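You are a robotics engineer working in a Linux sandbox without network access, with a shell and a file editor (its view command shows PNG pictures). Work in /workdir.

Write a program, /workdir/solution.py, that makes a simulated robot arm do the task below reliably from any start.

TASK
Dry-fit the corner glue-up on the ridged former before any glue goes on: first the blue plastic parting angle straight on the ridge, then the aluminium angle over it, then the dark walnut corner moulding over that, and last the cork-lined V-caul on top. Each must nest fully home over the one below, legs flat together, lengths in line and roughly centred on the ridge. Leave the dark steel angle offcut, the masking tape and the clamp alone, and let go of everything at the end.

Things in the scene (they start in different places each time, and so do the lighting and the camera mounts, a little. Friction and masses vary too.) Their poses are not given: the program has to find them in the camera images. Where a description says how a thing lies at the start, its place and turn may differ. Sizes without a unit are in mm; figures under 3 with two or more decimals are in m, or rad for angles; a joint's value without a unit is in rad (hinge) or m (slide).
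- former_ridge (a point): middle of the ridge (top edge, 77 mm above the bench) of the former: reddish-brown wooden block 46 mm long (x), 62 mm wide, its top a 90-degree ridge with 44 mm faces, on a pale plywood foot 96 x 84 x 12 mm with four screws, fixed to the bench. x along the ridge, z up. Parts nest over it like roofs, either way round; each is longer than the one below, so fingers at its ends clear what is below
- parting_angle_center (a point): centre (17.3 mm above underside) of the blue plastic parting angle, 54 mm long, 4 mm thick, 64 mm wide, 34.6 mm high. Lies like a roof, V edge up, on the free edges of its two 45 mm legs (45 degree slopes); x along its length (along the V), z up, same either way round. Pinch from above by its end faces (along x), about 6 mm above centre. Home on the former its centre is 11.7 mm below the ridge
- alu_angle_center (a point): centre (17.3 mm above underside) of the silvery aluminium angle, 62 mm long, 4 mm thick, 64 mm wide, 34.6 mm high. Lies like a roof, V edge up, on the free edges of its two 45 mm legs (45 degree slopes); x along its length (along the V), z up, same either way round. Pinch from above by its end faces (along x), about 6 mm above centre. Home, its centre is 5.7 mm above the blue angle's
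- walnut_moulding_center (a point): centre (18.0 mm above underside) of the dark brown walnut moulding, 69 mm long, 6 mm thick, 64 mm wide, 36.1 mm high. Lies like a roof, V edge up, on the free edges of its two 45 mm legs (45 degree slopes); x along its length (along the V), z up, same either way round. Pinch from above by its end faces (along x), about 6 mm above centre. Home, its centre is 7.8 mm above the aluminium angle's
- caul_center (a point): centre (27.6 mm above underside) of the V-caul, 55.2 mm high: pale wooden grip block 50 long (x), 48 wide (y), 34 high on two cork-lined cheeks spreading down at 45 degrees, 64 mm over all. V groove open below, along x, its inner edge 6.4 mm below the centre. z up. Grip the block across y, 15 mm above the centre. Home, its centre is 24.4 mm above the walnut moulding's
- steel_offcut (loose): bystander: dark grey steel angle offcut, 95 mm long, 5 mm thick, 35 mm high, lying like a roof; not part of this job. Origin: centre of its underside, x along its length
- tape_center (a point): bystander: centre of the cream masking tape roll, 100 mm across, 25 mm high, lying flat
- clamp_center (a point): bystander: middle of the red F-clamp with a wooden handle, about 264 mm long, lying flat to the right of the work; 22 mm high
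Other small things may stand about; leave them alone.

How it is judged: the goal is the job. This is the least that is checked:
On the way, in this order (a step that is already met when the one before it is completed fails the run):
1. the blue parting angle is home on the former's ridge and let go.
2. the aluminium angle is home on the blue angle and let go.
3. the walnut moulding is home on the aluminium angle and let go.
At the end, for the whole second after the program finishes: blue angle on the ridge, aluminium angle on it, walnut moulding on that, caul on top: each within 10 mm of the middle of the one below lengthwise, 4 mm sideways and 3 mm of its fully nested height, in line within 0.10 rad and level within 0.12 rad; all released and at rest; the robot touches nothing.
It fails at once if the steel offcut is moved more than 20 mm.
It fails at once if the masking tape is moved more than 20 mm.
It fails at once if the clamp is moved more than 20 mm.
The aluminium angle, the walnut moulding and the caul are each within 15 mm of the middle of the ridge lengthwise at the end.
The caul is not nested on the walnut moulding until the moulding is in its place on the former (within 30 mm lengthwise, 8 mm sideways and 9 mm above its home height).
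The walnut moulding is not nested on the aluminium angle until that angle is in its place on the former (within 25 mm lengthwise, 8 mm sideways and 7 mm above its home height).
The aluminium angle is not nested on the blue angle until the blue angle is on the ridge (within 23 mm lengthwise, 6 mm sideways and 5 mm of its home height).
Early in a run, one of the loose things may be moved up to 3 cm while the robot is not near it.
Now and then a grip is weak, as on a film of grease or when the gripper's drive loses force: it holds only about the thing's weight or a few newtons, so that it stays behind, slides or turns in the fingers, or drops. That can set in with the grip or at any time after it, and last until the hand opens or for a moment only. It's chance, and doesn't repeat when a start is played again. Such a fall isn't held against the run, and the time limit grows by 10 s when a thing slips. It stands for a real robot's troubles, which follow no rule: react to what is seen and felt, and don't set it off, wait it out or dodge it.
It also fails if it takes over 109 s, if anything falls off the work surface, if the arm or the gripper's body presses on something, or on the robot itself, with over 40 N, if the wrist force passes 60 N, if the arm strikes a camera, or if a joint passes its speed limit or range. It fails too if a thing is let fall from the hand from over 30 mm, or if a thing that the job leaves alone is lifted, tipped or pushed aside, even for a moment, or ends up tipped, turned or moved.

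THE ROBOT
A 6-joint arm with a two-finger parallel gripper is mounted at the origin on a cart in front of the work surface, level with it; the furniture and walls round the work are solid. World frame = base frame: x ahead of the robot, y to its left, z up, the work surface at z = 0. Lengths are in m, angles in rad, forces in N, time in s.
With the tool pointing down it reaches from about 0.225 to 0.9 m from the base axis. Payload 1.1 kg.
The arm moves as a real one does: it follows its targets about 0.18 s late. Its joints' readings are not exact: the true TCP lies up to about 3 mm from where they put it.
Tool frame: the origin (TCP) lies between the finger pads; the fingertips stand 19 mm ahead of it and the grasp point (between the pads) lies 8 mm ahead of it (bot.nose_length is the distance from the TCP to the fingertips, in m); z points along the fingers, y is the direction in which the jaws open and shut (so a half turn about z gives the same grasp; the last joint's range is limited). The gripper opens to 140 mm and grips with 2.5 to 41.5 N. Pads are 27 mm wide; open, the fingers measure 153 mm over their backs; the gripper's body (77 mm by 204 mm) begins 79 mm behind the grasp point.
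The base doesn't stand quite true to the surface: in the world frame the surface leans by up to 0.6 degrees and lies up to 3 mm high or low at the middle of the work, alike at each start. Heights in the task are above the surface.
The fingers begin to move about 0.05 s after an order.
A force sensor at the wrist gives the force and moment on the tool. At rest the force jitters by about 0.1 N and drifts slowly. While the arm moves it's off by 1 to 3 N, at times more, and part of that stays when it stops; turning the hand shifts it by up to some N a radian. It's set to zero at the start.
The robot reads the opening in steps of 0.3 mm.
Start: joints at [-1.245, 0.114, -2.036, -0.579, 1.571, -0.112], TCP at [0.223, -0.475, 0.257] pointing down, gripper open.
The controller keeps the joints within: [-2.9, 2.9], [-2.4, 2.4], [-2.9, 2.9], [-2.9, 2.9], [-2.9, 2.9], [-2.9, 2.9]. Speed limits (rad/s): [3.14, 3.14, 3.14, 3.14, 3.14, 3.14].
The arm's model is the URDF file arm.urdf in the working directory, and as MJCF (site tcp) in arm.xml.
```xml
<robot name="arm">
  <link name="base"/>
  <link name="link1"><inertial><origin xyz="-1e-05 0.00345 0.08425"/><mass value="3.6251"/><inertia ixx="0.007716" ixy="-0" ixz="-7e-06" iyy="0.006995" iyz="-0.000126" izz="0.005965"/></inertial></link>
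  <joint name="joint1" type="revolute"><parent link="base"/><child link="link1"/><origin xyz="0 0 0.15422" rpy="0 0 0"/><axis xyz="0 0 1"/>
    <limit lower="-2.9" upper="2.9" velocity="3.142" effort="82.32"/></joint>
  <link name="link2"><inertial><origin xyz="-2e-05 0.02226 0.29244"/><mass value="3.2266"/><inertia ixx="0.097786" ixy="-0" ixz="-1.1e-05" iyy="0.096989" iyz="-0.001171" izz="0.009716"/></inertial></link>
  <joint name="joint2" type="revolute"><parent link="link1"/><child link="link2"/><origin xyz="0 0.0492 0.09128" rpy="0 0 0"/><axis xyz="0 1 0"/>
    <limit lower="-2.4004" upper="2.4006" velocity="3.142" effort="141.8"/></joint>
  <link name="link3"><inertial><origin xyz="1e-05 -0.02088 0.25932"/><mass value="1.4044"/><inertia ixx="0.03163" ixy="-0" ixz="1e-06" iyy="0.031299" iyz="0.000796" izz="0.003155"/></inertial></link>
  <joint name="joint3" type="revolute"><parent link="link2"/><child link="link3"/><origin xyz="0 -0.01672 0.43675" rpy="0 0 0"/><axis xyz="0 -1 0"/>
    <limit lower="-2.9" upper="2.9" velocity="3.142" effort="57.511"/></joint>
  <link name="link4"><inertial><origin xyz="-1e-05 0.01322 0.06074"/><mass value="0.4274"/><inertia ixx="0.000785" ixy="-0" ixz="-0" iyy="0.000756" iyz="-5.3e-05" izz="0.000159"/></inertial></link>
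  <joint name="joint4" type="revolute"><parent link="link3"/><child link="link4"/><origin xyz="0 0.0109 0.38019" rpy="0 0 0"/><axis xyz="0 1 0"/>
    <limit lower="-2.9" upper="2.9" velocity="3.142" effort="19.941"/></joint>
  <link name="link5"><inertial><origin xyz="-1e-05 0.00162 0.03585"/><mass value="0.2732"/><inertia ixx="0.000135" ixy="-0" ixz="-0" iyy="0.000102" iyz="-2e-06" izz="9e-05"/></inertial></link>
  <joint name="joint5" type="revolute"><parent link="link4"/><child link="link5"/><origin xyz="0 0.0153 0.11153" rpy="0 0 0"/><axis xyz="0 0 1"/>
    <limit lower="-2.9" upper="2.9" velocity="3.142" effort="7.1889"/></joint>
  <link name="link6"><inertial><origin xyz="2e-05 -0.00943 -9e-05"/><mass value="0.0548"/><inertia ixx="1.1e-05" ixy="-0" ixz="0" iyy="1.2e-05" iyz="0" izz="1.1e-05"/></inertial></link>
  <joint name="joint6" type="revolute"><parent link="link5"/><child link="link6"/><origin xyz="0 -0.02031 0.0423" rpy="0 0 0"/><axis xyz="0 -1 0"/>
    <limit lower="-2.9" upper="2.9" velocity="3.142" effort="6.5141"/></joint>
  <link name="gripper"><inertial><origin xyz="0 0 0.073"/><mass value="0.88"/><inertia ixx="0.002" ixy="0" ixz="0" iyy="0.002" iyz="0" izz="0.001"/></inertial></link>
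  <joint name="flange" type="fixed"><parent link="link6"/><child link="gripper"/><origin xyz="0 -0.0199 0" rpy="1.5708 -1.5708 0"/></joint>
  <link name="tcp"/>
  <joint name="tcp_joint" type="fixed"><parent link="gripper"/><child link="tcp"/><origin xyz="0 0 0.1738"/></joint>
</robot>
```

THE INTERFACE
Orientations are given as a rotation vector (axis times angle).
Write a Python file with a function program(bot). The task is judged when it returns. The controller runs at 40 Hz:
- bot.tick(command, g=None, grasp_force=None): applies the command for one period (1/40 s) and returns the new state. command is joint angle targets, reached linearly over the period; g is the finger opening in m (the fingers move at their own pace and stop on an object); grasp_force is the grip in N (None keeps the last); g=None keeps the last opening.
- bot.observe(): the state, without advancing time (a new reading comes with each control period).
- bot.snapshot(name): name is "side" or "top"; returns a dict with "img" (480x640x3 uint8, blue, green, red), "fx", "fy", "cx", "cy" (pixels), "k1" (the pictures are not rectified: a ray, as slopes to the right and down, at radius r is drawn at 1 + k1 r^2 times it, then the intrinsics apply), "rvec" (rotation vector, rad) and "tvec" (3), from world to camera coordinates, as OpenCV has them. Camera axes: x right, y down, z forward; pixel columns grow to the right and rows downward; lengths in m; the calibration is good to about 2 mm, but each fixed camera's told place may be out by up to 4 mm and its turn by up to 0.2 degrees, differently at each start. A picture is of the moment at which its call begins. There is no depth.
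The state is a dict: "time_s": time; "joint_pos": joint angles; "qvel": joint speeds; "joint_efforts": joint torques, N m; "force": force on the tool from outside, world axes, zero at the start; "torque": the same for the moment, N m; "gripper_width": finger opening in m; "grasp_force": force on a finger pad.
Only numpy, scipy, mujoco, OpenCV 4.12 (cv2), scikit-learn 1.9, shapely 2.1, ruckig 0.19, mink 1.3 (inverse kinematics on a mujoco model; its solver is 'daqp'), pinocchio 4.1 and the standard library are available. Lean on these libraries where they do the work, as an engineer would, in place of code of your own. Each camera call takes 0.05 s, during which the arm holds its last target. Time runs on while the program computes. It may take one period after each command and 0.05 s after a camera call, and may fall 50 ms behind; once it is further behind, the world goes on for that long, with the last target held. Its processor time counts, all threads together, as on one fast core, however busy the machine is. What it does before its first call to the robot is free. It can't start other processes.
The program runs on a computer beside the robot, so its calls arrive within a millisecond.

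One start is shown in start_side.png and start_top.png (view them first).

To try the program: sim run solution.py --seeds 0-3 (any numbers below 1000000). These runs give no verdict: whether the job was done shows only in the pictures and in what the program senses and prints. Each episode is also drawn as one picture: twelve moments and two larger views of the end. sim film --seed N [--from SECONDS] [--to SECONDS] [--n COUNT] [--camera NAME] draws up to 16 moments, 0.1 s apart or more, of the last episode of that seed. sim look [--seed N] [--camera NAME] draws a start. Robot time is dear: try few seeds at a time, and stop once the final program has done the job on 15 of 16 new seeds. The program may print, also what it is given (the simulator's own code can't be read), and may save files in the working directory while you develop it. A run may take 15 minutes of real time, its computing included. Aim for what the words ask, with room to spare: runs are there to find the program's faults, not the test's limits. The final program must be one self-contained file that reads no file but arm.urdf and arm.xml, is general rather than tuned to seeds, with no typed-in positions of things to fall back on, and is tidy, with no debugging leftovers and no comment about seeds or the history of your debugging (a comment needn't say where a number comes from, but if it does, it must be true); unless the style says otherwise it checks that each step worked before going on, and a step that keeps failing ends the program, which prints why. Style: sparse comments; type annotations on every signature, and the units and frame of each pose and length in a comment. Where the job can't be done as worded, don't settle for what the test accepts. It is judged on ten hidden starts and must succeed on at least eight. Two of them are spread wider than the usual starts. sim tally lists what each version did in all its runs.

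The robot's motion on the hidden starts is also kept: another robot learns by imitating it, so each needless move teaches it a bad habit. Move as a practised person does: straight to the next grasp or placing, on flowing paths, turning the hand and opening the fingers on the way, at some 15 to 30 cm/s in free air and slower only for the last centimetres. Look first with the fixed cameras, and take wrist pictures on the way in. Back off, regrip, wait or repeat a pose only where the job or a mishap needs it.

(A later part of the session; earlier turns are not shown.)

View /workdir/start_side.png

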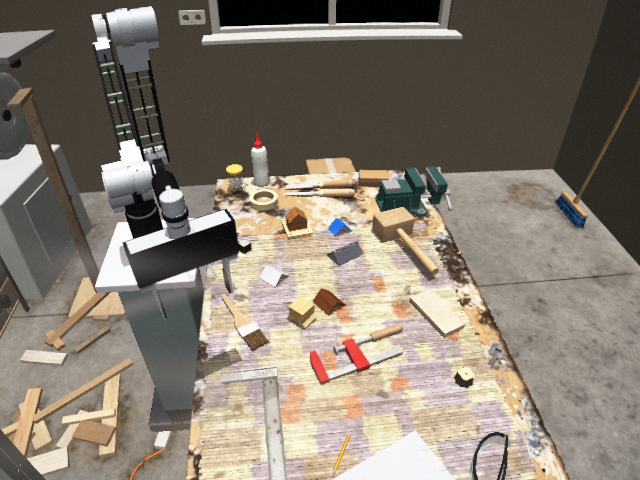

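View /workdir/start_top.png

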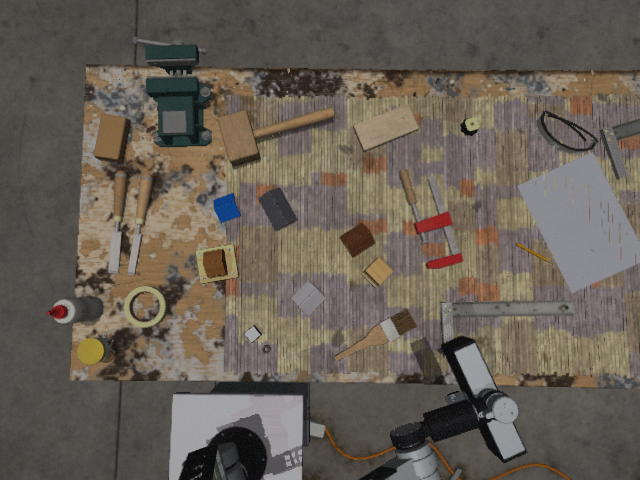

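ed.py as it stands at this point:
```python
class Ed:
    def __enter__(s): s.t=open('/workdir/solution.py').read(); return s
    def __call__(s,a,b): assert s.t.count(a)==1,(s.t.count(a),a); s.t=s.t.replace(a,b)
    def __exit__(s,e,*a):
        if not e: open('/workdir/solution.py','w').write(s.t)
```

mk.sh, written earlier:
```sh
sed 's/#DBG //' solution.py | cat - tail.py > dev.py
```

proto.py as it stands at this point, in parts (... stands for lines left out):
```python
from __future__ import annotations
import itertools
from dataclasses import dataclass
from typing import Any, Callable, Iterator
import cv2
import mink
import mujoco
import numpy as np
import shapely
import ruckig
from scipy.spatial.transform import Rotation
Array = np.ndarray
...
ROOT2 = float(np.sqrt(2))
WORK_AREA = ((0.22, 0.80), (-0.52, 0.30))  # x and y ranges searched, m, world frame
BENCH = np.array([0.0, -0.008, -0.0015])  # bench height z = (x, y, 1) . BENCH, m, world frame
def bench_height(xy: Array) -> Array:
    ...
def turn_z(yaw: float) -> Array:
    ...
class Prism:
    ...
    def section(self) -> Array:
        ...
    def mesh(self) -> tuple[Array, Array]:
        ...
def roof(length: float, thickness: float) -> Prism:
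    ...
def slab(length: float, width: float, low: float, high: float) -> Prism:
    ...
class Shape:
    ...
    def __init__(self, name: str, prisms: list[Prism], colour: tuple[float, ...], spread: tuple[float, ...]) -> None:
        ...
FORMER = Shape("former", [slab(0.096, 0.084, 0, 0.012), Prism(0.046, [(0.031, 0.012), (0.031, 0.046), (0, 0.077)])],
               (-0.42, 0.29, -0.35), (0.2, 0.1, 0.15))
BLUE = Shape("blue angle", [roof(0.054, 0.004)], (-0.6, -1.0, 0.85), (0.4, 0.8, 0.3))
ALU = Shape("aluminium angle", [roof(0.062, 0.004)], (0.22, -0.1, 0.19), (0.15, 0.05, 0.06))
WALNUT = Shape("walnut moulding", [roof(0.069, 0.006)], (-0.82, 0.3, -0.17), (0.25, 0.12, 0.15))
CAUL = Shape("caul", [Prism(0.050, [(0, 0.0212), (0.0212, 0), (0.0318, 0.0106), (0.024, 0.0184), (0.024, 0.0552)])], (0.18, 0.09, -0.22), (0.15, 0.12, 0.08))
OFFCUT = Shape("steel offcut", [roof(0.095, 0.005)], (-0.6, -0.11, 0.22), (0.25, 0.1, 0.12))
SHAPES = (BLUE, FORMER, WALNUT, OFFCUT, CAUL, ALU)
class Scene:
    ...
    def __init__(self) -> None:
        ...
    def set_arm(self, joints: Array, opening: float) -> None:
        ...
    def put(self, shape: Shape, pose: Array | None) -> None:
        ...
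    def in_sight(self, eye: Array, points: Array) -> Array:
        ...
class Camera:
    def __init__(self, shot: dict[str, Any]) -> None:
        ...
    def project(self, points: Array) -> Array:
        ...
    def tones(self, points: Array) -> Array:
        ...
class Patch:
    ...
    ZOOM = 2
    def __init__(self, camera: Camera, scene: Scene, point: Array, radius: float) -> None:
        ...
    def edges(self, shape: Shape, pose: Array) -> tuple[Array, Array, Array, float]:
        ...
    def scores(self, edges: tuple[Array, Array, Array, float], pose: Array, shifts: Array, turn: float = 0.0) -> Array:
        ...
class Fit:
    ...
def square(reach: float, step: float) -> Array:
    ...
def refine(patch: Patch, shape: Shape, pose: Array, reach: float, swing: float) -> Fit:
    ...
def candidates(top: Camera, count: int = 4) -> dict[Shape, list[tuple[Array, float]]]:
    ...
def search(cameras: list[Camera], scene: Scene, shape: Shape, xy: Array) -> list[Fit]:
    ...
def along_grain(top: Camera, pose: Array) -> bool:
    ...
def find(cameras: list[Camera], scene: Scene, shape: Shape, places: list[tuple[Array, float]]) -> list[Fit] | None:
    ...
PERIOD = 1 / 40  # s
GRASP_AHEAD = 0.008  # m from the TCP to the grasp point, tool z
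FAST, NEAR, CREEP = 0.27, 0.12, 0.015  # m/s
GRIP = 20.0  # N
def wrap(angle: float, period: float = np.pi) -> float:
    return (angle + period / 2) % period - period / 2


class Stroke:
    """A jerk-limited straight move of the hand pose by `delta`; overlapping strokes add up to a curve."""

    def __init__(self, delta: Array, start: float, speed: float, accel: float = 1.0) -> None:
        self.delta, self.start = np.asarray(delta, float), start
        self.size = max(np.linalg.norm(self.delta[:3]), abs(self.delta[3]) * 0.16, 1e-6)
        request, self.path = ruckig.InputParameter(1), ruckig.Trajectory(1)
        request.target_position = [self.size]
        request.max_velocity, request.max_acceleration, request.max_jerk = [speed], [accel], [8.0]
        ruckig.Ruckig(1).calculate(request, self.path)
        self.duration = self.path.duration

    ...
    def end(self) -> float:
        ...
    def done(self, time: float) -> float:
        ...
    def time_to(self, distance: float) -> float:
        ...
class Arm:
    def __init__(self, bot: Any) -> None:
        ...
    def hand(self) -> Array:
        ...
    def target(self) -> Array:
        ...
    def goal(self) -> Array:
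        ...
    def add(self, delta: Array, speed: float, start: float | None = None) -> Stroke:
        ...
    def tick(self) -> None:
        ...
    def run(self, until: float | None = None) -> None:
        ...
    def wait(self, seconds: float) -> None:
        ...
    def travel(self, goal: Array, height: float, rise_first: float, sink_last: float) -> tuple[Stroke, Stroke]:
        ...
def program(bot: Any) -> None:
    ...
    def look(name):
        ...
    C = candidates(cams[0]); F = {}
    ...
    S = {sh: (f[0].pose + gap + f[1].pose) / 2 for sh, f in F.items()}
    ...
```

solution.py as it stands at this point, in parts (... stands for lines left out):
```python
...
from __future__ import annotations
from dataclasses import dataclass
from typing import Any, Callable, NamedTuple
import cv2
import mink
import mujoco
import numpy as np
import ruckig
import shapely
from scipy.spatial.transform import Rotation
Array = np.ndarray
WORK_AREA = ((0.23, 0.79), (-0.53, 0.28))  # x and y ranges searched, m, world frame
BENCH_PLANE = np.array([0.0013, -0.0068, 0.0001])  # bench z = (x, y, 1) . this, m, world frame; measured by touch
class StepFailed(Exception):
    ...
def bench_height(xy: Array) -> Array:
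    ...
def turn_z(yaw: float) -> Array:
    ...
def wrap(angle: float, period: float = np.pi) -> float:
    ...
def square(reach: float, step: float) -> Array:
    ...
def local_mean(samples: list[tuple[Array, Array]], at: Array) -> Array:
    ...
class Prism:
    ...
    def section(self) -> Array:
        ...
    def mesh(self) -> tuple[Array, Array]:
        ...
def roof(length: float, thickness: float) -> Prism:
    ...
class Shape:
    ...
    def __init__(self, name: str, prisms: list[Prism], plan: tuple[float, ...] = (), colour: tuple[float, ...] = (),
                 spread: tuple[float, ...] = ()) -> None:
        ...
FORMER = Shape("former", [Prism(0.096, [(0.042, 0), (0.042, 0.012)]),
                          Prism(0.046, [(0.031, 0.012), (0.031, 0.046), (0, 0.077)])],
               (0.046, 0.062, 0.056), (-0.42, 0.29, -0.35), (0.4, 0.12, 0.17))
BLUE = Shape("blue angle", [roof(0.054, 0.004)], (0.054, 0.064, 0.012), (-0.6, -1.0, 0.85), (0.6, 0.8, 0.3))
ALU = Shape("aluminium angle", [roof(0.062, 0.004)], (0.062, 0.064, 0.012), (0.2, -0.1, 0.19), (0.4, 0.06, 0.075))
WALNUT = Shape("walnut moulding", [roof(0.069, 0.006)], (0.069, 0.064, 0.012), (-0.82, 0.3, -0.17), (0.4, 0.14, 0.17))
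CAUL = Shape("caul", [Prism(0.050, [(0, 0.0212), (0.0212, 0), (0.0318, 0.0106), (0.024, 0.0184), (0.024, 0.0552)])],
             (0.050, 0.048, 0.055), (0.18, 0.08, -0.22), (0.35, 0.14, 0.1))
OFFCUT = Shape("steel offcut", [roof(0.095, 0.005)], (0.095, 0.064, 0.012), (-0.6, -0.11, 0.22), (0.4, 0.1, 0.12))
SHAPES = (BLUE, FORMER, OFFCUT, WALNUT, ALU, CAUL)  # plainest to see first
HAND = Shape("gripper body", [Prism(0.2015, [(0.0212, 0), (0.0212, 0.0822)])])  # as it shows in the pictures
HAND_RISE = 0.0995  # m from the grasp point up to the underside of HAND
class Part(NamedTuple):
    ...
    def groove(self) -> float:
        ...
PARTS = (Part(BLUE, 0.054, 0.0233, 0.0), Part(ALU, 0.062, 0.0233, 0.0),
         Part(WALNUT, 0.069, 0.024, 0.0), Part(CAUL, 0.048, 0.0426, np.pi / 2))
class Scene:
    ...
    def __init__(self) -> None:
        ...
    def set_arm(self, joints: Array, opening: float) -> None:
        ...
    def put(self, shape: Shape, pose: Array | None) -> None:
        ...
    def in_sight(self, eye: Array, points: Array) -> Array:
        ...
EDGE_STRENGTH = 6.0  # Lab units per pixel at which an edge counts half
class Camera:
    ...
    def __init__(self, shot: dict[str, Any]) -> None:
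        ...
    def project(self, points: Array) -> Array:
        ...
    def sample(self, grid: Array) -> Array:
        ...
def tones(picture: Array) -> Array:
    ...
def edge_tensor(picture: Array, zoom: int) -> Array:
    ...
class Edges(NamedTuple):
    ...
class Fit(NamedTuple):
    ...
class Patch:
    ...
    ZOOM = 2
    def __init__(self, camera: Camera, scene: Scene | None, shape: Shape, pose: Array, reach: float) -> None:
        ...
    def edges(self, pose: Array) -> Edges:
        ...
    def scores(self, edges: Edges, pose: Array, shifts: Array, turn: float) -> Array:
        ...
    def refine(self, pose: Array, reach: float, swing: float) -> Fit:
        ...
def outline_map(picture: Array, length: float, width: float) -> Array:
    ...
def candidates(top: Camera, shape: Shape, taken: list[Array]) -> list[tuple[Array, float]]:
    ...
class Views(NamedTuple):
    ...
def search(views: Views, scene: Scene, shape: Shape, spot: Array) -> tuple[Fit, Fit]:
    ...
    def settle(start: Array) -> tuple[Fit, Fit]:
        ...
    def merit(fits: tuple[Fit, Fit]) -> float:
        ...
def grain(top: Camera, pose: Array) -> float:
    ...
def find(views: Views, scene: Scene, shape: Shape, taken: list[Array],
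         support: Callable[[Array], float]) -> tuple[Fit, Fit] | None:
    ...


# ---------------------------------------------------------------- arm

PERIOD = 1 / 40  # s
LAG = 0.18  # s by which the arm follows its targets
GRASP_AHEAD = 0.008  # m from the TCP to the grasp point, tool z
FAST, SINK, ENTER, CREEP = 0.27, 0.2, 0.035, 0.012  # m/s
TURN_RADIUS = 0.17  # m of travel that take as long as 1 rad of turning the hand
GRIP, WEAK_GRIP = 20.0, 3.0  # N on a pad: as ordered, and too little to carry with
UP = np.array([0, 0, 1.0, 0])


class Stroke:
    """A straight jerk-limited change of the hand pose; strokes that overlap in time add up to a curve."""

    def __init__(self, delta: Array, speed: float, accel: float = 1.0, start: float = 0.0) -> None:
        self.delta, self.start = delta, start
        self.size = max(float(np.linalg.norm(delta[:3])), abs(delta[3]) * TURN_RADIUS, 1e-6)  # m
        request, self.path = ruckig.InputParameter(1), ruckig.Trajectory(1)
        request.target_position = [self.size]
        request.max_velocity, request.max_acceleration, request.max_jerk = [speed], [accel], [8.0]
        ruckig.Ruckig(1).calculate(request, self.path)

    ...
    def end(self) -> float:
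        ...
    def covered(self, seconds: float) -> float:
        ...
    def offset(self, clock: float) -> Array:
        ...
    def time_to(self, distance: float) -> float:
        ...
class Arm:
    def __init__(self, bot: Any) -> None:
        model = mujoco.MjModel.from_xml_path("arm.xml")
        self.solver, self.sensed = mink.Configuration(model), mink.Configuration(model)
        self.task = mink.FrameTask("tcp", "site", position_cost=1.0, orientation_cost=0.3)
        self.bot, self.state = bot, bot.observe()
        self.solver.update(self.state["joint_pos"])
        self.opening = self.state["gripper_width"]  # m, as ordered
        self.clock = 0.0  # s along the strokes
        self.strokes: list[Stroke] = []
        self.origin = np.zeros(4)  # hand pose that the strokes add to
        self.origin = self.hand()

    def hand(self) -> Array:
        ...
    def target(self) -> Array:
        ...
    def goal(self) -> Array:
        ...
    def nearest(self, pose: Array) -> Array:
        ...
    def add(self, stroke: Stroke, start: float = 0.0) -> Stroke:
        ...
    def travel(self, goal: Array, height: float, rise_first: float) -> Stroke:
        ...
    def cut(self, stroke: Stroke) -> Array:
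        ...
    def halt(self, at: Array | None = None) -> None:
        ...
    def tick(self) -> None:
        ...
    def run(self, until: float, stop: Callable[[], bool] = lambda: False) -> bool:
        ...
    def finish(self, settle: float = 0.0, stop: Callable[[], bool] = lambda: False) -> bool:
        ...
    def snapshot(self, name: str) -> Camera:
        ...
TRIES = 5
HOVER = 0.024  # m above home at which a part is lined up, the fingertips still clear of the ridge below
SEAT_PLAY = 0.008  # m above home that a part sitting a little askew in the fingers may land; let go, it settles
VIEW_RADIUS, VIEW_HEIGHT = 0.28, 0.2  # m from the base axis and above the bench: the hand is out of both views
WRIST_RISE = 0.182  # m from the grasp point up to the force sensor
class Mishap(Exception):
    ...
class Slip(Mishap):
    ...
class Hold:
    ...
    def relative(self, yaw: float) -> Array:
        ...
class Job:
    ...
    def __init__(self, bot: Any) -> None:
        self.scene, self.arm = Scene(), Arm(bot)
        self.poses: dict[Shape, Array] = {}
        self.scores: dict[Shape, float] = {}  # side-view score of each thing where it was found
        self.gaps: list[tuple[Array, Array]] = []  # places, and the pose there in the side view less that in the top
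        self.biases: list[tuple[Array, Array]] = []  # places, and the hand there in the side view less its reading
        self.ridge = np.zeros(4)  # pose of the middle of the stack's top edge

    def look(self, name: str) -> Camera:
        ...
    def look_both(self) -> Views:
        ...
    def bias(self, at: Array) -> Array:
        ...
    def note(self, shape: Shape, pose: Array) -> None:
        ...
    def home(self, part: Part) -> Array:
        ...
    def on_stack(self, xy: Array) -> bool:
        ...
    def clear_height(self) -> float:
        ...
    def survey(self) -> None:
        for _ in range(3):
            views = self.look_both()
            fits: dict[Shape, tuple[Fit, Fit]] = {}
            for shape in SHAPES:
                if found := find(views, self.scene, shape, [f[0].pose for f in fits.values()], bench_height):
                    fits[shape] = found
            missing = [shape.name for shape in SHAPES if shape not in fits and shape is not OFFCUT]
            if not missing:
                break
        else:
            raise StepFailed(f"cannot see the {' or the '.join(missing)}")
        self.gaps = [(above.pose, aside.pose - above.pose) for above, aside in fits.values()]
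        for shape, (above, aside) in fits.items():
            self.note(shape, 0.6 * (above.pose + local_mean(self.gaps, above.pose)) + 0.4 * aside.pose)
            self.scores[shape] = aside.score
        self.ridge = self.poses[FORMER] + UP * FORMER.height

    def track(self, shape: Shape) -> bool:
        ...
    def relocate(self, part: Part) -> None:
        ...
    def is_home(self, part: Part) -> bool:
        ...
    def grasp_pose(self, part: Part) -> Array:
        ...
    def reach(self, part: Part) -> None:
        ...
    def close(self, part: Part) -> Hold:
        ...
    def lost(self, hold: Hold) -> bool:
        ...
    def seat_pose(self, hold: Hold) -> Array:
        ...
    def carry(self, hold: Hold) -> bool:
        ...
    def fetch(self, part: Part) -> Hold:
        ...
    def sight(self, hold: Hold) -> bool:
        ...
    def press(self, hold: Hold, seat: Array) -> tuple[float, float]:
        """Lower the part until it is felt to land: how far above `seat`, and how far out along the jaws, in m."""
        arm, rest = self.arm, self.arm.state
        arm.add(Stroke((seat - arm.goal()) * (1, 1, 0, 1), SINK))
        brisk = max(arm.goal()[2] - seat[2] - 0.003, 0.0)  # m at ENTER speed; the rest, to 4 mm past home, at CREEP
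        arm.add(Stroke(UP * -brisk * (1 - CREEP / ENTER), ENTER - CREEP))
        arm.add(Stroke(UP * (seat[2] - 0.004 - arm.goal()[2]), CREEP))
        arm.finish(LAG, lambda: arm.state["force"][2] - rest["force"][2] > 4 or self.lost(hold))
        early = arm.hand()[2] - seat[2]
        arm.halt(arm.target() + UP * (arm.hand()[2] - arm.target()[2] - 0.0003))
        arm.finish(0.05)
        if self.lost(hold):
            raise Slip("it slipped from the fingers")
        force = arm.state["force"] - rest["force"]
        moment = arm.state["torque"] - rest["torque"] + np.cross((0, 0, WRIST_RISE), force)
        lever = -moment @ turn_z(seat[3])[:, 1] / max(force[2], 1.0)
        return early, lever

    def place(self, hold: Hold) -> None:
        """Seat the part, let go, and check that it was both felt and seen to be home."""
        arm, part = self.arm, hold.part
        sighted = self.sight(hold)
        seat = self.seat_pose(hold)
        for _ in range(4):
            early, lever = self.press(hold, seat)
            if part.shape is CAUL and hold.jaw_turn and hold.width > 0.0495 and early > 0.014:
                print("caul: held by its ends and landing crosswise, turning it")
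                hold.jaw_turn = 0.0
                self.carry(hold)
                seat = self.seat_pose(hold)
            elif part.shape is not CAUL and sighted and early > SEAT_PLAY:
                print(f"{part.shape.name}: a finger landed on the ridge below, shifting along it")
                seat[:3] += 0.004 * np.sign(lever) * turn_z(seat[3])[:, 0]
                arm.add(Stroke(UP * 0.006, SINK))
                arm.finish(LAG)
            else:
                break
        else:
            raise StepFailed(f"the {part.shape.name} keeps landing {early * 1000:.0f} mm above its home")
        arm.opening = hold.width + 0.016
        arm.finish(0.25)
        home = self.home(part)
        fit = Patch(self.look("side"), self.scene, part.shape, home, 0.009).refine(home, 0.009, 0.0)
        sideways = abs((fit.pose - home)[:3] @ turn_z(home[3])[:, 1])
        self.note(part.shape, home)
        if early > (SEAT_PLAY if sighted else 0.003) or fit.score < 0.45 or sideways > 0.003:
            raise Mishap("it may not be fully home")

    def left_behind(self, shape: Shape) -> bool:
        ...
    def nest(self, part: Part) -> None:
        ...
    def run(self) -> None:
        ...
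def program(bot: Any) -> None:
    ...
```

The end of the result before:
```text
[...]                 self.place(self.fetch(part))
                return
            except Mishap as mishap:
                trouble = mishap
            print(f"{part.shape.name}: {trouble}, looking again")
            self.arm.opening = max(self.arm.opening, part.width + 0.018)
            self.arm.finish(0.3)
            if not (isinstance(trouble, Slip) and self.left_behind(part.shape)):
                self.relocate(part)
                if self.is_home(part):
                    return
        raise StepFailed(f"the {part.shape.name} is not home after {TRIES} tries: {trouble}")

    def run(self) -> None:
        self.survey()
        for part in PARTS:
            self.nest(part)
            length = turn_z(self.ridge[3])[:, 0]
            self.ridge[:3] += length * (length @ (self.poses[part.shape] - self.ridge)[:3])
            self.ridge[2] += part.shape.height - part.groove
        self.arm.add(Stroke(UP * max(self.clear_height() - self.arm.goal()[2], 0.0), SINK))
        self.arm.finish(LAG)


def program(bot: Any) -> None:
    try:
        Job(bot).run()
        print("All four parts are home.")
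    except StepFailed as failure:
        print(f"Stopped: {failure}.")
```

```bash
cd /workdir; cp solution_dbg.py solution.py; python - <<'E'
from ed import Ed
with Ed() as rep:
    rep(''', accel: float = 1.0, start: float = 0.0) -> None:
        self.delta, self.start = delta, start
''',''', accel: float = 1.0) -> None:
        self.delta, self.start = delta, 0.0  # m and rad, world axes; s on the arm's clock
''')
    rep('''        for _ in range(3):
            views = self.look_both()
''','''        for attempt in range(3):
            if attempt:  # the parked hand or its shadow may be hiding something
                self.arm.add(Stroke(np.array([-0.07, 0, 0, 0]), FAST))
                self.arm.finish(LAG)
            views = self.look_both()
''')
    a=rep.t.index('        for _ in range(4):\n            early');b=rep.t.index('        arm.opening = hold.width + 0.016')
    rep.t=rep.t[:a]+'''        early, lever = self.press(hold, seat)
        for _ in range(2):
            if early < SEAT_PLAY:
                break
            if part.shape is CAUL and hold.jaw_turn and hold.width > 0.0495 and early > 0.014:
                print("caul: held by its ends and landing crosswise, turning it")
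                hold.jaw_turn = 0.0
                self.carry(hold)
                seat = self.seat_pose(hold)
            elif part.shape is not CAUL and sighted and self.sight(hold):
                print(f"{part.shape.name}: a finger landed on the ridge below, shifting along it")
                seat[:3] += 0.004 * np.sign(lever) * turn_z(seat[3])[:, 0]
                arm.add(Stroke(UP * 0.006, SINK))
                arm.finish(LAG)
            else:
                break  # it has slid down in the fingers, and so has landed early
            early, lever = self.press(hold, seat)
'''+rep.t[b:]
    rep('''        self.ridge = np.zeros(4)  # pose of the middle of the stack's top edge''','''        self.ridge = np.zeros(4)  # pose of the middle of the stack's top edge, m and rad, world frame''')
    rep('''        self.poses: dict[Shape, Array] = {}''','''        self.poses: dict[Shape, Array] = {}  # m and rad, world frame''')
    rep('''  # hand pose that the strokes add to''','''  # hand pose that the strokes add to, m and rad, world frame''')
E
cat > inj3.py <<'E'

_f=find;_once=set()
def find(v,sc,sh,*a):
    if sh is ALU and 'a' not in _once: _once.add('a');return None
    return _f(v,sc,sh,*a)
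_pr=Job.press
def _p(j,h,seat):
    if h.part.shape is BLUE and 'b' not in _once: _once.add('b');seat[:3]+=.0062*turn_z(seat[3])[:,0]
    return _pr(j,h,seat)
Job.press=_p
_gp=Job.grasp_pose
Job.grasp_pose=lambda j,p:_gp(j,p)+UP*(.011 if p.shape is WALNUT and 'w' not in _once else 0)
_cl=Job.close
def _c(j,p):
    h=_cl(j,p)
    if p.shape is WALNUT and 'w' not in _once: _once.add('w');h.offset[2]+=.011
    return h
Job.close=_c
E
sh mk.sh; cat dev.py inj3.py > devi.py; sim run devi.py --seeds 31 | cut -c1-150; cp solution.py solution_dbg.py; sed -i '/#DBG/d' solution.py
```

```text
seed 31: ran (31.64 s, 1.02 s of it while the program computed)
  peaks (forces smoothed over 0.04 s; joint_speed as a share of its limit): {'wrist_N': 27.73, 'joint_speed': 0.48}
  printed:
     track [ -0.2   0.3   0.  -13. ] 0.84/0.84 [ 606.65 -254.38]
     held [3.5 1. ] 0.82 chi 2.9 off [-0.14  3.09  0.7 ] w 53.7 grip 20 bias [-4.35 -8.54]
     touch 13.1 lever -50 [0.24 6.06 5.95] 7.8667
     held [-0.2  0.3] 0.81 chi 0.0 off [-0.03 -0.18  0.18] w 53.7 grip 20 bias [-4.17 -7.71]
    blue angle: a finger landed on the ridge below, shifting along it
     touch 1.1 lever -16 [-9.37  4.45 19.87] 9.2667
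     placed [-0.8  -0.04] 0.82
     track [  1.2  -1.5   0.  -20. ] 0.64/0.66 [608.46  34.63]
     held [-1.8  0.1] 0.61 chi 0.7 off [ 0.01 -1.61  0.01] w 61.8 grip 20 bias [-3.98 -7.6 ]
     touch 3.9 lever -8 [-13.38   6.13  29.1 ] 15.4167
     placed [-2.8  -0.14] 0.65
     track [-15.3   9.5   0.    0. ] 0.61/0.66 [465.91  24.48]
     held [  1.3 -10.9] 0.48 chi 15.2 off [ 1.09  1.39 -6.5 ] w 68.6 grip 20 bias [-4.08 -7.57]
     touch 16.9 lever 13 [-4.21  4.83 20.06] 20.8917
     placed [-5.18 -0.46] 0.73
    walnut moulding: it may not be fully home, looking again
     relocate (Fit(pose=array([ 0.42, -0.16,  0.06,  1.53]), score=0.6752032041549683), Fit(pose=array([ 0.41, -0.17,  0.06,  1.53]), score=0.71079766
     track [-0.5  0.   0.  13. ] 0.66/0.63 [ 494.9  -421.16]
     held [0.5 0.8] 0.61 chi 0.2 off [0.29 0.32 0.34] w 48.0 grip 20 bias [-3.97 -7.47]
     touch 0.3 lever -38 [-11.97   5.81  24.45] 29.2167
     placed [-0.69 -0.23] 0.59
    All four parts are home.
    tag 2537463331
seed 31 drawn, picture: /workdir/pics/film_71_31.png
1 run
```

```bash
cd /workdir; grep -c DBG solution.py; awk 'length>120' solution.py; sim run solution.py --seeds 200-203 | tee f1.txt | grep -v -e drawn -e printed; sim run solution.py --seeds 204-207 | tee f2.txt | grep -v -e drawn -e printed
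cat > ends.py <<'E'
import sys,re,cv2,numpy as np
T=[]
for f in sys.argv[1:]:
    for s,p in re.findall(r'seed (\d+) drawn, picture: (\S+)',open(f).read()):
        im=cv2.imread(p)[675:];a=cv2.resize(im[120:360,90:430],None,fx=1.4,fy=1.4,interpolation=cv2.INTER_CUBIC);b=cv2.resize(im[140:340,800:1010],(353,336),interpolation=cv2.INTER_CUBIC)
        t=np.hstack([a,b]);cv2.putText(t,s,(5,20),0,.7,(0,255,255),2);T.append(t)
cv2.imwrite('pics/ends.png',np.vstack([np.hstack(T[i:i+2]) for i in range(0,len(T),2)]))
E
python ends.py f1.txt f2.txt
```

View /workdir/pics/ends.png

```text
0
seed 200: ran (29.32 s, 0.64 s of it while the program computed)
  peaks (forces smoothed over 0.04 s; joint_speed as a share of its limit): {'wrist_N': 20.51, 'joint_speed': 0.4}
    blue angle: the grip is weak, gripping again
    All four parts are home.
seed 201: ran (27.55 s, 0.78 s of it while the program computed)
  peaks (forces smoothed over 0.04 s; joint_speed as a share of its limit): {'wrist_N': 8.04, 'joint_speed': 0.61}
    All four parts are home.
seed 202: ran (27.01 s, 0.61 s of it while the program computed)
  peaks (forces smoothed over 0.04 s; joint_speed as a share of its limit): {'wrist_N': 27.72, 'joint_speed': 0.48}
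    All four parts are home.
seed 203: ran (30.25 s, 0.57 s of it while the program computed)
  peaks (forces smoothed over 0.04 s; joint_speed as a share of its limit): {'wrist_N': 10.78, 'joint_speed': 0.44}
    aluminium angle: it slipped from the fingers, looking again
    All four parts are home.
4 run
seed 204: ran (30.12 s, 0.72 s of it while the program computed)
  peaks (forces smoothed over 0.04 s; joint_speed as a share of its limit): {'wrist_N': 14.48, 'joint_speed': 0.53}
    All four parts are home.
seed 205: ran (28.7 s, 0.78 s of it while the program computed)
  peaks (forces smoothed over 0.04 s; joint_speed as a share of its limit): {'wrist_N': 17.61, 'joint_speed': 0.43}
    walnut moulding: the grip is weak, gripping again
    All four parts are home.
seed 206: ran (27.87 s, 0.57 s of it while the program computed)
  peaks (forces smoothed over 0.04 s; joint_speed as a share of its limit): {'wrist_N': 38.64, 'joint_speed': 0.52}
    All four parts are home.
seed 207: ran (28.05 s, 0.82 s of it while the program computed)
  peaks (forces smoothed over 0.04 s; joint_speed as a share of its limit): {'wrist_N': 19.86, 'joint_speed': 0.45}
    All four parts are home.
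4 run
```

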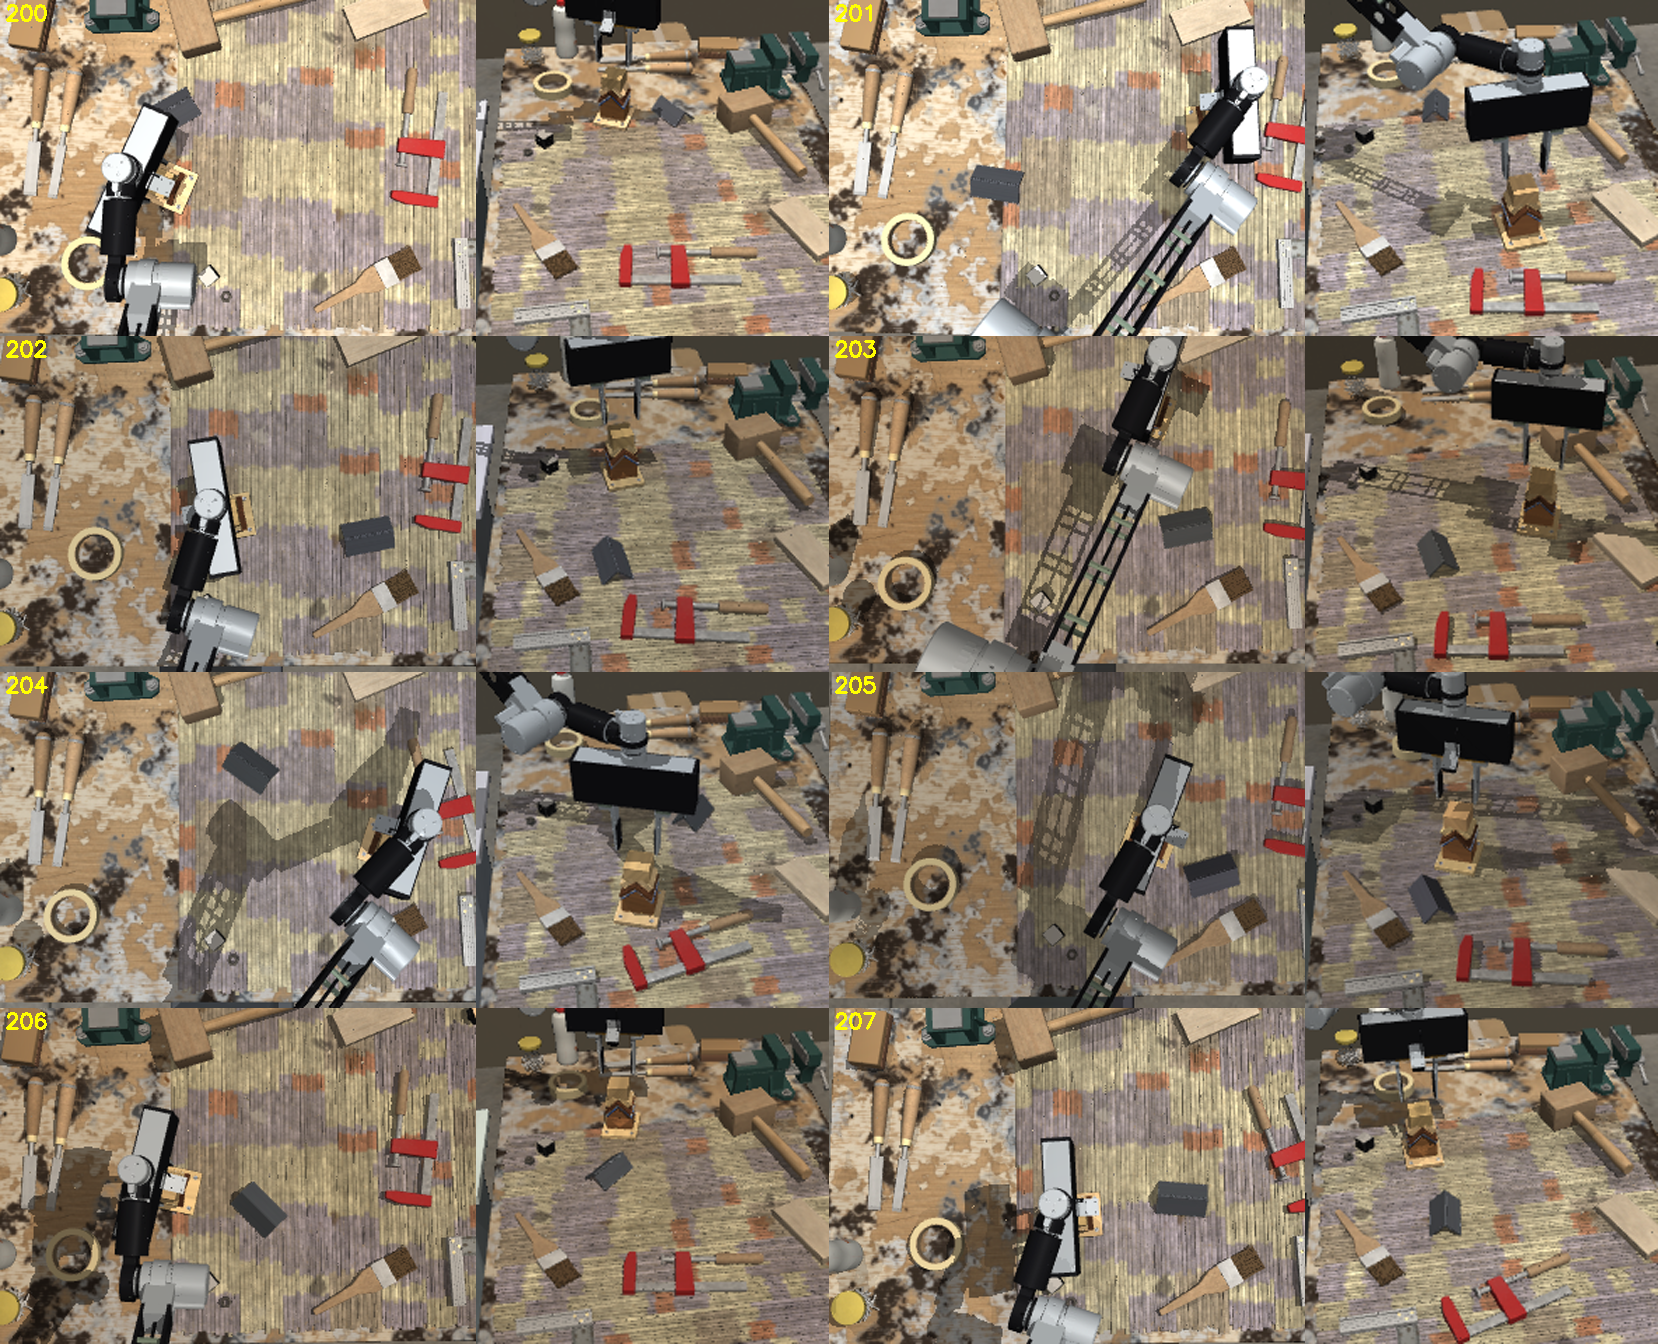

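```bash
cd /workdir; cp solution_dbg.py solution.py; python - <<'E'
from ed import Ed
with Ed() as rep:
    rep('0.27, 0.2, 0.035, 0.012','0.27, 0.2, 0.03, 0.011')
    rep('seat[2] - 0.003, 0.0)','seat[2] - 0.006, 0.0)')
    rep('20.0, 3.0','15.0, 3.0')
E
sh mk.sh; sim run dev.py --seeds 206,202 | grep -e seed -e peaks -e touch -e home -e again| cut -c1-150; cp solution.py solution_dbg.py; sed -i '/#DBG/d' solution.py
```

```text
seed 206: ran (29.27 s, 0.57 s of it while the program computed)
  peaks (forces smoothed over 0.04 s; joint_speed as a share of its limit): {'wrist_N': 19.26, 'joint_speed': 0.52}
     touch 1.6 lever 8 [-10.05  -0.09  19.77] 7.725
     touch 3.6 lever 17 [-5.01  0.6  11.1 ] 13.35
     touch 1.7 lever 13 [-7.82  0.32 14.31] 19.8
     touch 1.3 lever -32 [-11.07   0.31  19.54] 26.85
    All four parts are home.
seed 202: ran (27.99 s, 0.57 s of it while the program computed)
  peaks (forces smoothed over 0.04 s; joint_speed as a share of its limit): {'wrist_N': 17.45, 'joint_speed': 0.48}
     touch 3.7 lever -9 [-9.27  1.32 16.52] 7.4167
     touch 0.8 lever -2 [-10.3    2.34  17.68] 13.9667
     touch 4.6 lever -43 [-3.48  0.57  5.36] 19.1167
     touch 0.6 lever 27 [-9.69  2.41 18.34] 25.5917
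    All four parts are home.
seed 202 drawn, picture: /workdir/pics/film_81_202.png
seed 206 drawn, picture: /workdir/pics/film_81_206.png
```

```bash
cd /workdir; sim run solution.py --seeds 300-303 | tee f1.txt | grep -v -e drawn -e printed; sim run solution.py --seeds 304-307 | tee f2.txt | grep -v -e drawn -e printed
cat > ends.py <<'E'
import sys,re,cv2,numpy as np
T=[]
for f in sys.argv[1:]:
    for s,p in re.findall(r'seed (\d+) drawn, picture: (\S+)',open(f).read()):
        t=cv2.resize(cv2.imread(p)[675:][165:320,830:985],None,fx=3,fy=3,interpolation=cv2.INTER_CUBIC);t=(255*(t/255.)**.7).astype('u1');cv2.putText(t,s,(5,20),0,.7,(0,255,255),2);T.append(t)
cv2.imwrite('pics/ends.png',np.vstack([np.hstack(T[i:i+4]) for i in range(0,len(T),4)]))
E
python ends.py f1.txt f2.txt
```

View /workdir/pics/ends.png

```text
seed 300: ran (28.16 s, 0.58 s of it while the program computed)
  peaks (forces smoothed over 0.04 s; joint_speed as a share of its limit): {'wrist_N': 17.63, 'joint_speed': 0.47}
    All four parts are home.
seed 301: ran (30.72 s, 0.57 s of it while the program computed)
  peaks (forces smoothed over 0.04 s; joint_speed as a share of its limit): {'wrist_N': 7.63, 'joint_speed': 0.38}
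    All four parts are home.
seed 302: ran (29.12 s, 0.82 s of it while the program computed)
  peaks (forces smoothed over 0.04 s; joint_speed as a share of its limit): {'wrist_N': 19.47, 'joint_speed': 0.65}
    All four parts are home.
seed 303: ran (28.89 s, 0.62 s of it while the program computed)
  peaks (forces smoothed over 0.04 s; joint_speed as a share of its limit): {'wrist_N': 8.55, 'joint_speed': 0.48}
    All four parts are home.
4 run
seed 304: ran (28.32 s, 0.82 s of it while the program computed)
  peaks (forces smoothed over 0.04 s; joint_speed as a share of its limit): {'wrist_N': 17.18, 'joint_speed': 0.65}
    All four parts are home.
seed 305: ran (27.35 s, 0.57 s of it while the program computed)
  peaks (forces smoothed over 0.04 s; joint_speed as a share of its limit): {'wrist_N': 14.35, 'joint_speed': 0.55}
    All four parts are home.
seed 306: ran (28.55 s, 0.88 s of it while the program computed)
  peaks (forces smoothed over 0.04 s; joint_speed as a share of its limit): {'wrist_N': 17.23, 'joint_speed': 0.52}
    All four parts are home.
seed 307: ran (29.07 s, 0.8 s of it while the program computed)
  peaks (forces smoothed over 0.04 s; joint_speed as a share of its limit): {'wrist_N': 10.74, 'joint_speed': 0.58}
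    All four parts are home.
4 run
```

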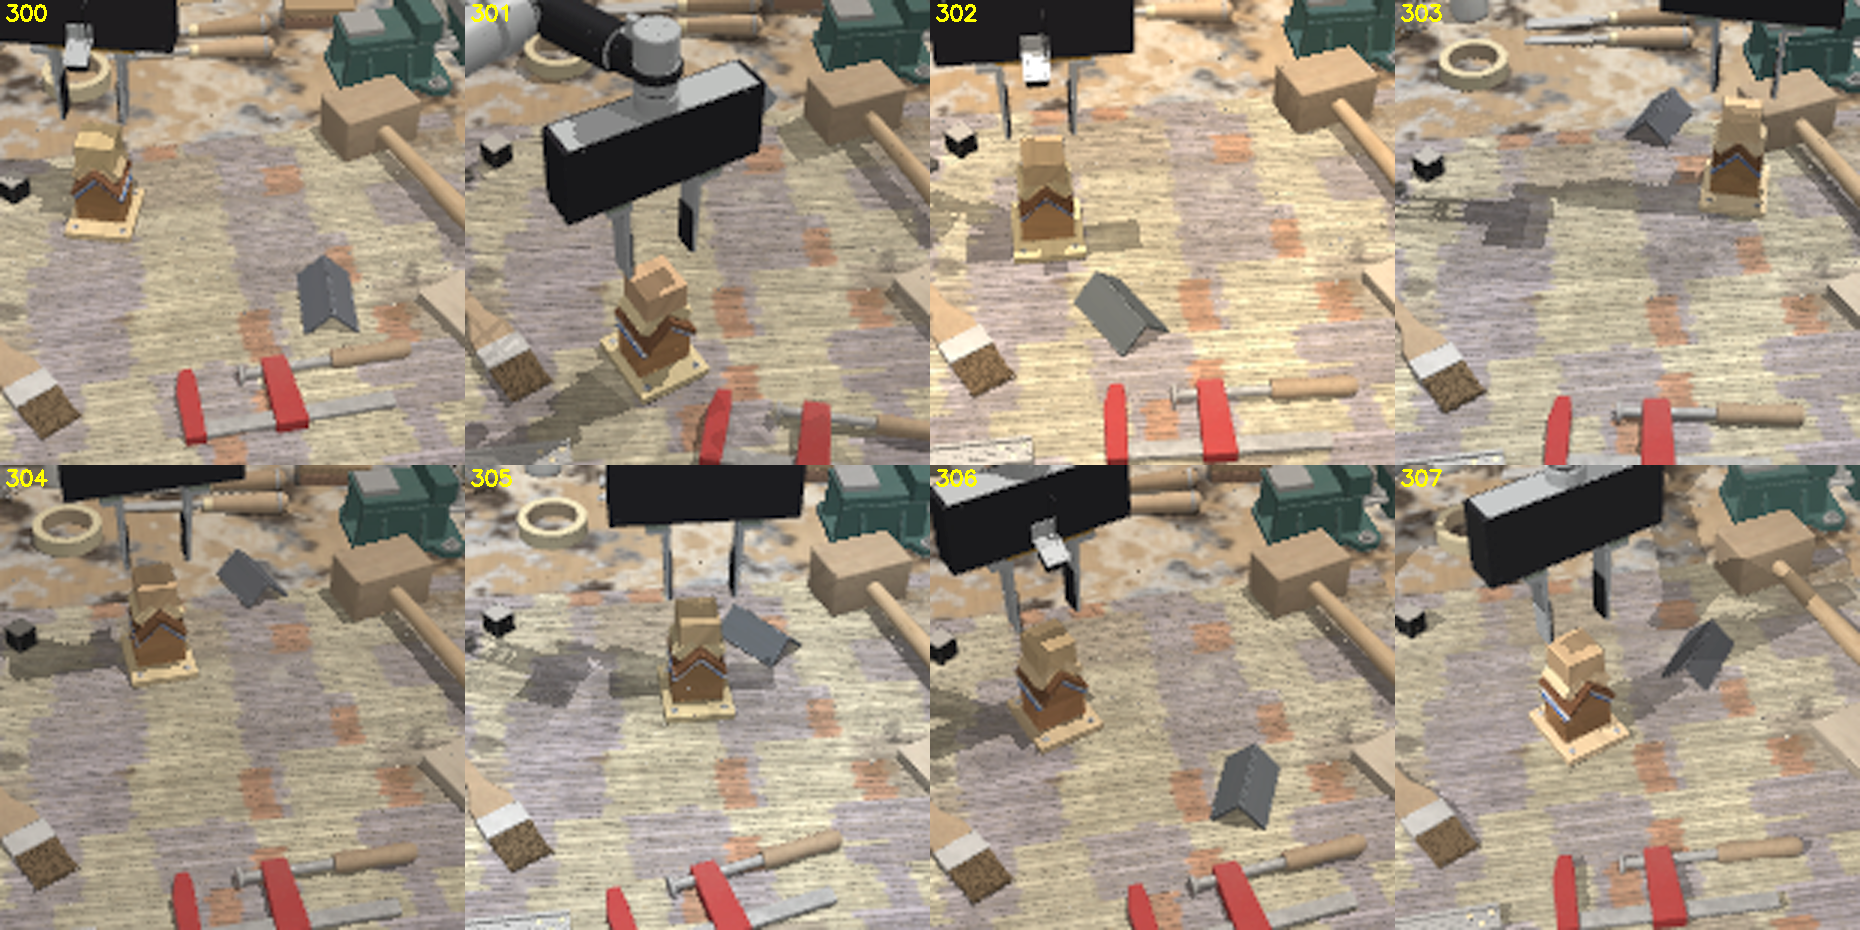

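```bash
cd /workdir; sim run solution.py --seeds 308-311 | tee f3.txt | grep -v -e drawn -e printed; sim run solution.py --seeds 312-315 | tee f4.txt | grep -v -e drawn -e printed; python ends.py f3.txt f4.txt; sim tally
```

View /workdir/pics/ends.png

```text
seed 308: ran (29.09 s, 0.62 s of it while the program computed)
  peaks (forces smoothed over 0.04 s; joint_speed as a share of its limit): {'wrist_N': 11.05, 'joint_speed': 0.59}
    All four parts are home.
seed 309: ran (27.62 s, 0.57 s of it while the program computed)
  peaks (forces smoothed over 0.04 s; joint_speed as a share of its limit): {'wrist_N': 12.22, 'joint_speed': 0.48}
    All four parts are home.
seed 310: ran (30.26 s, 0.61 s of it while the program computed)
  peaks (forces smoothed over 0.04 s; joint_speed as a share of its limit): {'wrist_N': 19.01, 'joint_speed': 0.53}
    All four parts are home.
seed 311: ran (31.04 s, 0.59 s of it while the program computed)
  peaks (forces smoothed over 0.04 s; joint_speed as a share of its limit): {'wrist_N': 9.07, 'joint_speed': 0.53}
    blue angle: the grip is weak, gripping again
    All four parts are home.
4 run
seed 312: ran (30.27 s, 0.77 s of it while the program computed)
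  peaks (forces smoothed over 0.04 s; joint_speed as a share of its limit): {'wrist_N': 16.47, 'joint_speed': 0.47}
    All four parts are home.
seed 313: ran (30.15 s, 0.78 s of it while the program computed)
  peaks (forces smoothed over 0.04 s; joint_speed as a share of its limit): {'wrist_N': 18.04, 'joint_speed': 0.51}
    All four parts are home.
seed 314: ran (33.6 s, 0.55 s of it while the program computed)
  peaks (forces smoothed over 0.04 s; joint_speed as a share of its limit): {'wrist_N': 11.69, 'joint_speed': 0.36}
    aluminium angle: it may not be fully home, looking again
    caul: it slipped from the fingers, looking again
    All four parts are home.
seed 315: ran (29.89 s, 0.57 s of it while the program computed)
  peaks (forces smoothed over 0.04 s; joint_speed as a share of its limit): {'wrist_N': 9.85, 'joint_speed': 0.44}
    All four parts are home.
4 run
versions 1-3: 47 runs
version 4, dev.py: 4 runs, on seeds 4-7; peak wrist force 21 N, highest fall 0 mm, largest shift of a thing to be left alone 0 mm
version 5, cal.py: 2 runs, on seeds 1,6; peak wrist force 43 N, highest fall 0 mm, largest shift of a thing to be left alone 69 mm
version 6, dev.py: 4 runs, on seeds 4,6,8-9; peak wrist force 17 N, highest fall 1 mm, largest shift of a thing to be left alone 0 mm
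version 7, devi.py: 2 runs, on seeds 10,12; peak wrist force 17 N, highest fall 82 mm, largest shift of a thing to be left alone 0 mm
version 8, dev.py: 8 runs, on seeds 20-27; peak wrist force 21 N, highest fall 0 mm, largest shift of a thing to be left alone 0 mm
version 9, devi.py: 1 runs, on seeds 20; peak wrist force 20 N, highest fall 2 mm, largest shift of a thing to be left alone 0 mm
version 10, devi.py: 1 runs, on seeds 24; peak wrist force 20 N, highest fall 0 mm, largest shift of a thing to be left alone 0 mm
version 11, dev.py: 1 runs, on seeds 30; peak wrist force 18 N, highest fall 0 mm, largest shift of a thing to be left alone 0 mm
version 12, devi.py: 1 runs, on seeds 31; peak wrist force 28 N, highest fall 0 mm, largest shift of a thing to be left alone 0 mm
version 13, solution.py: 8 runs, on seeds 200-207; peak wrist force 39 N, highest fall 0 mm, largest shift of a thing to be left alone 0 mm
version 14, dev.py: 2 runs, on seeds 202,206; peak wrist force 19 N, highest fall 0 mm, largest shift of a thing to be left alone 0 mm
version 15, solution.py as it stands: 16 runs, on seeds 300-315; peak wrist force 20 N, highest fall 1 mm, largest shift of a thing to be left alone 0 mm
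```

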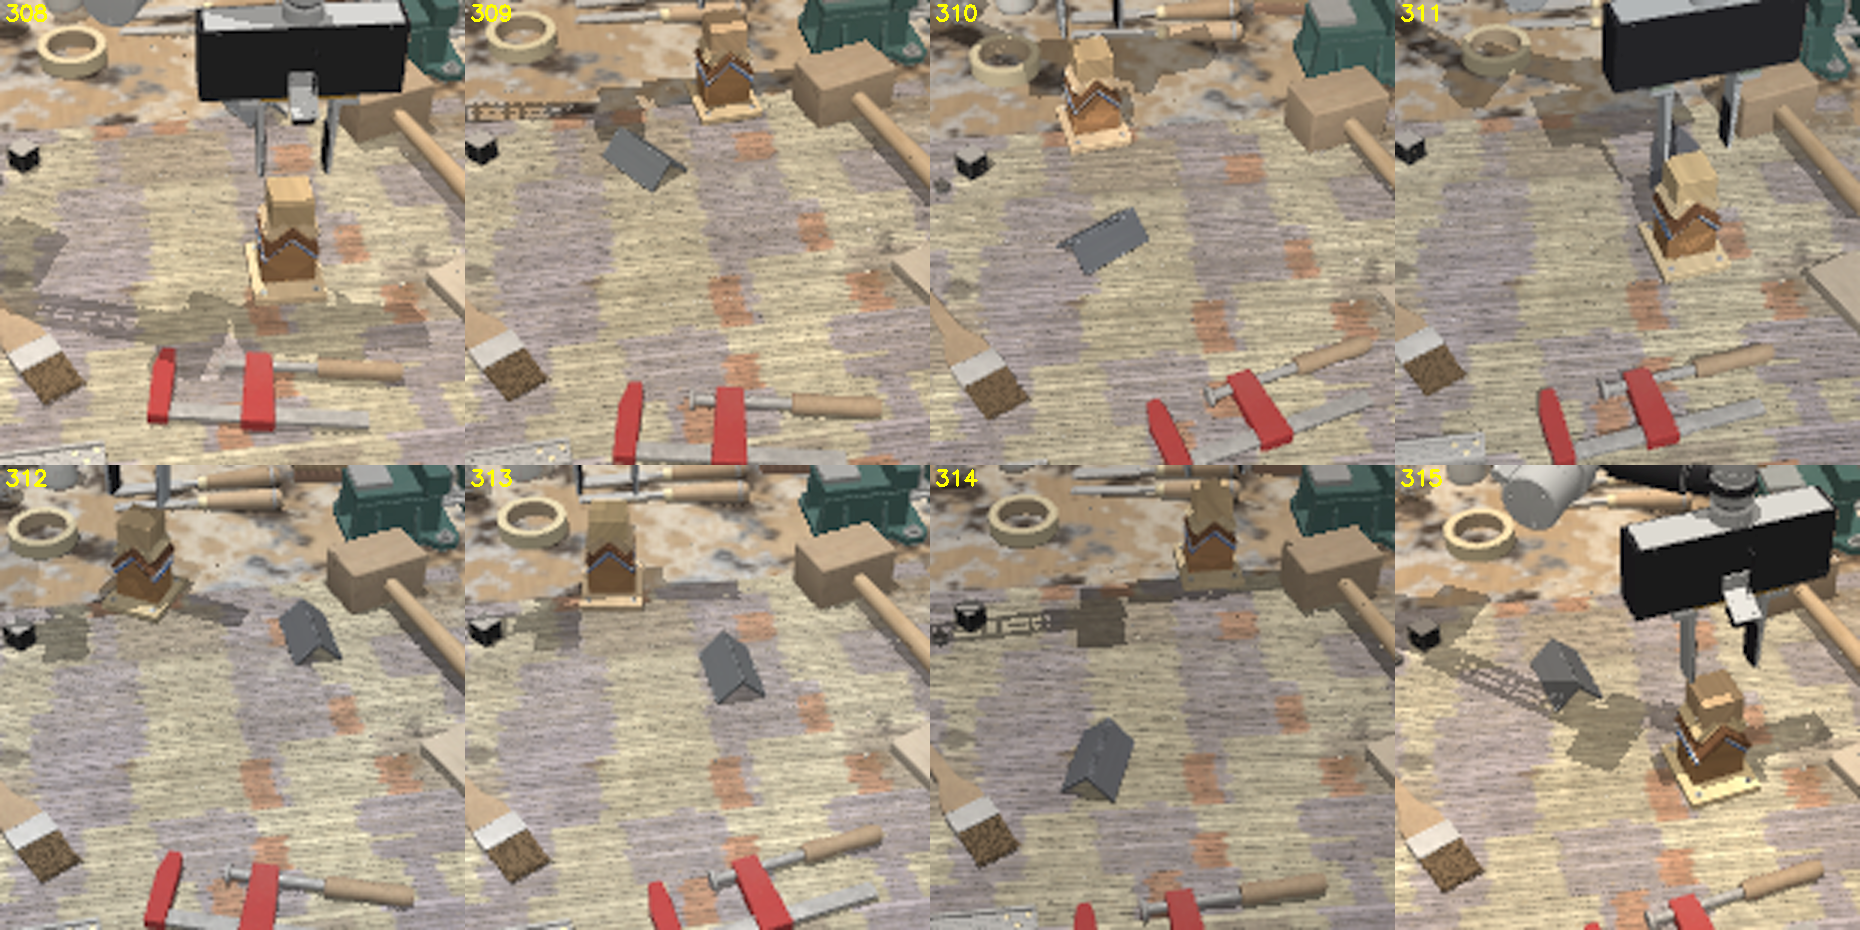

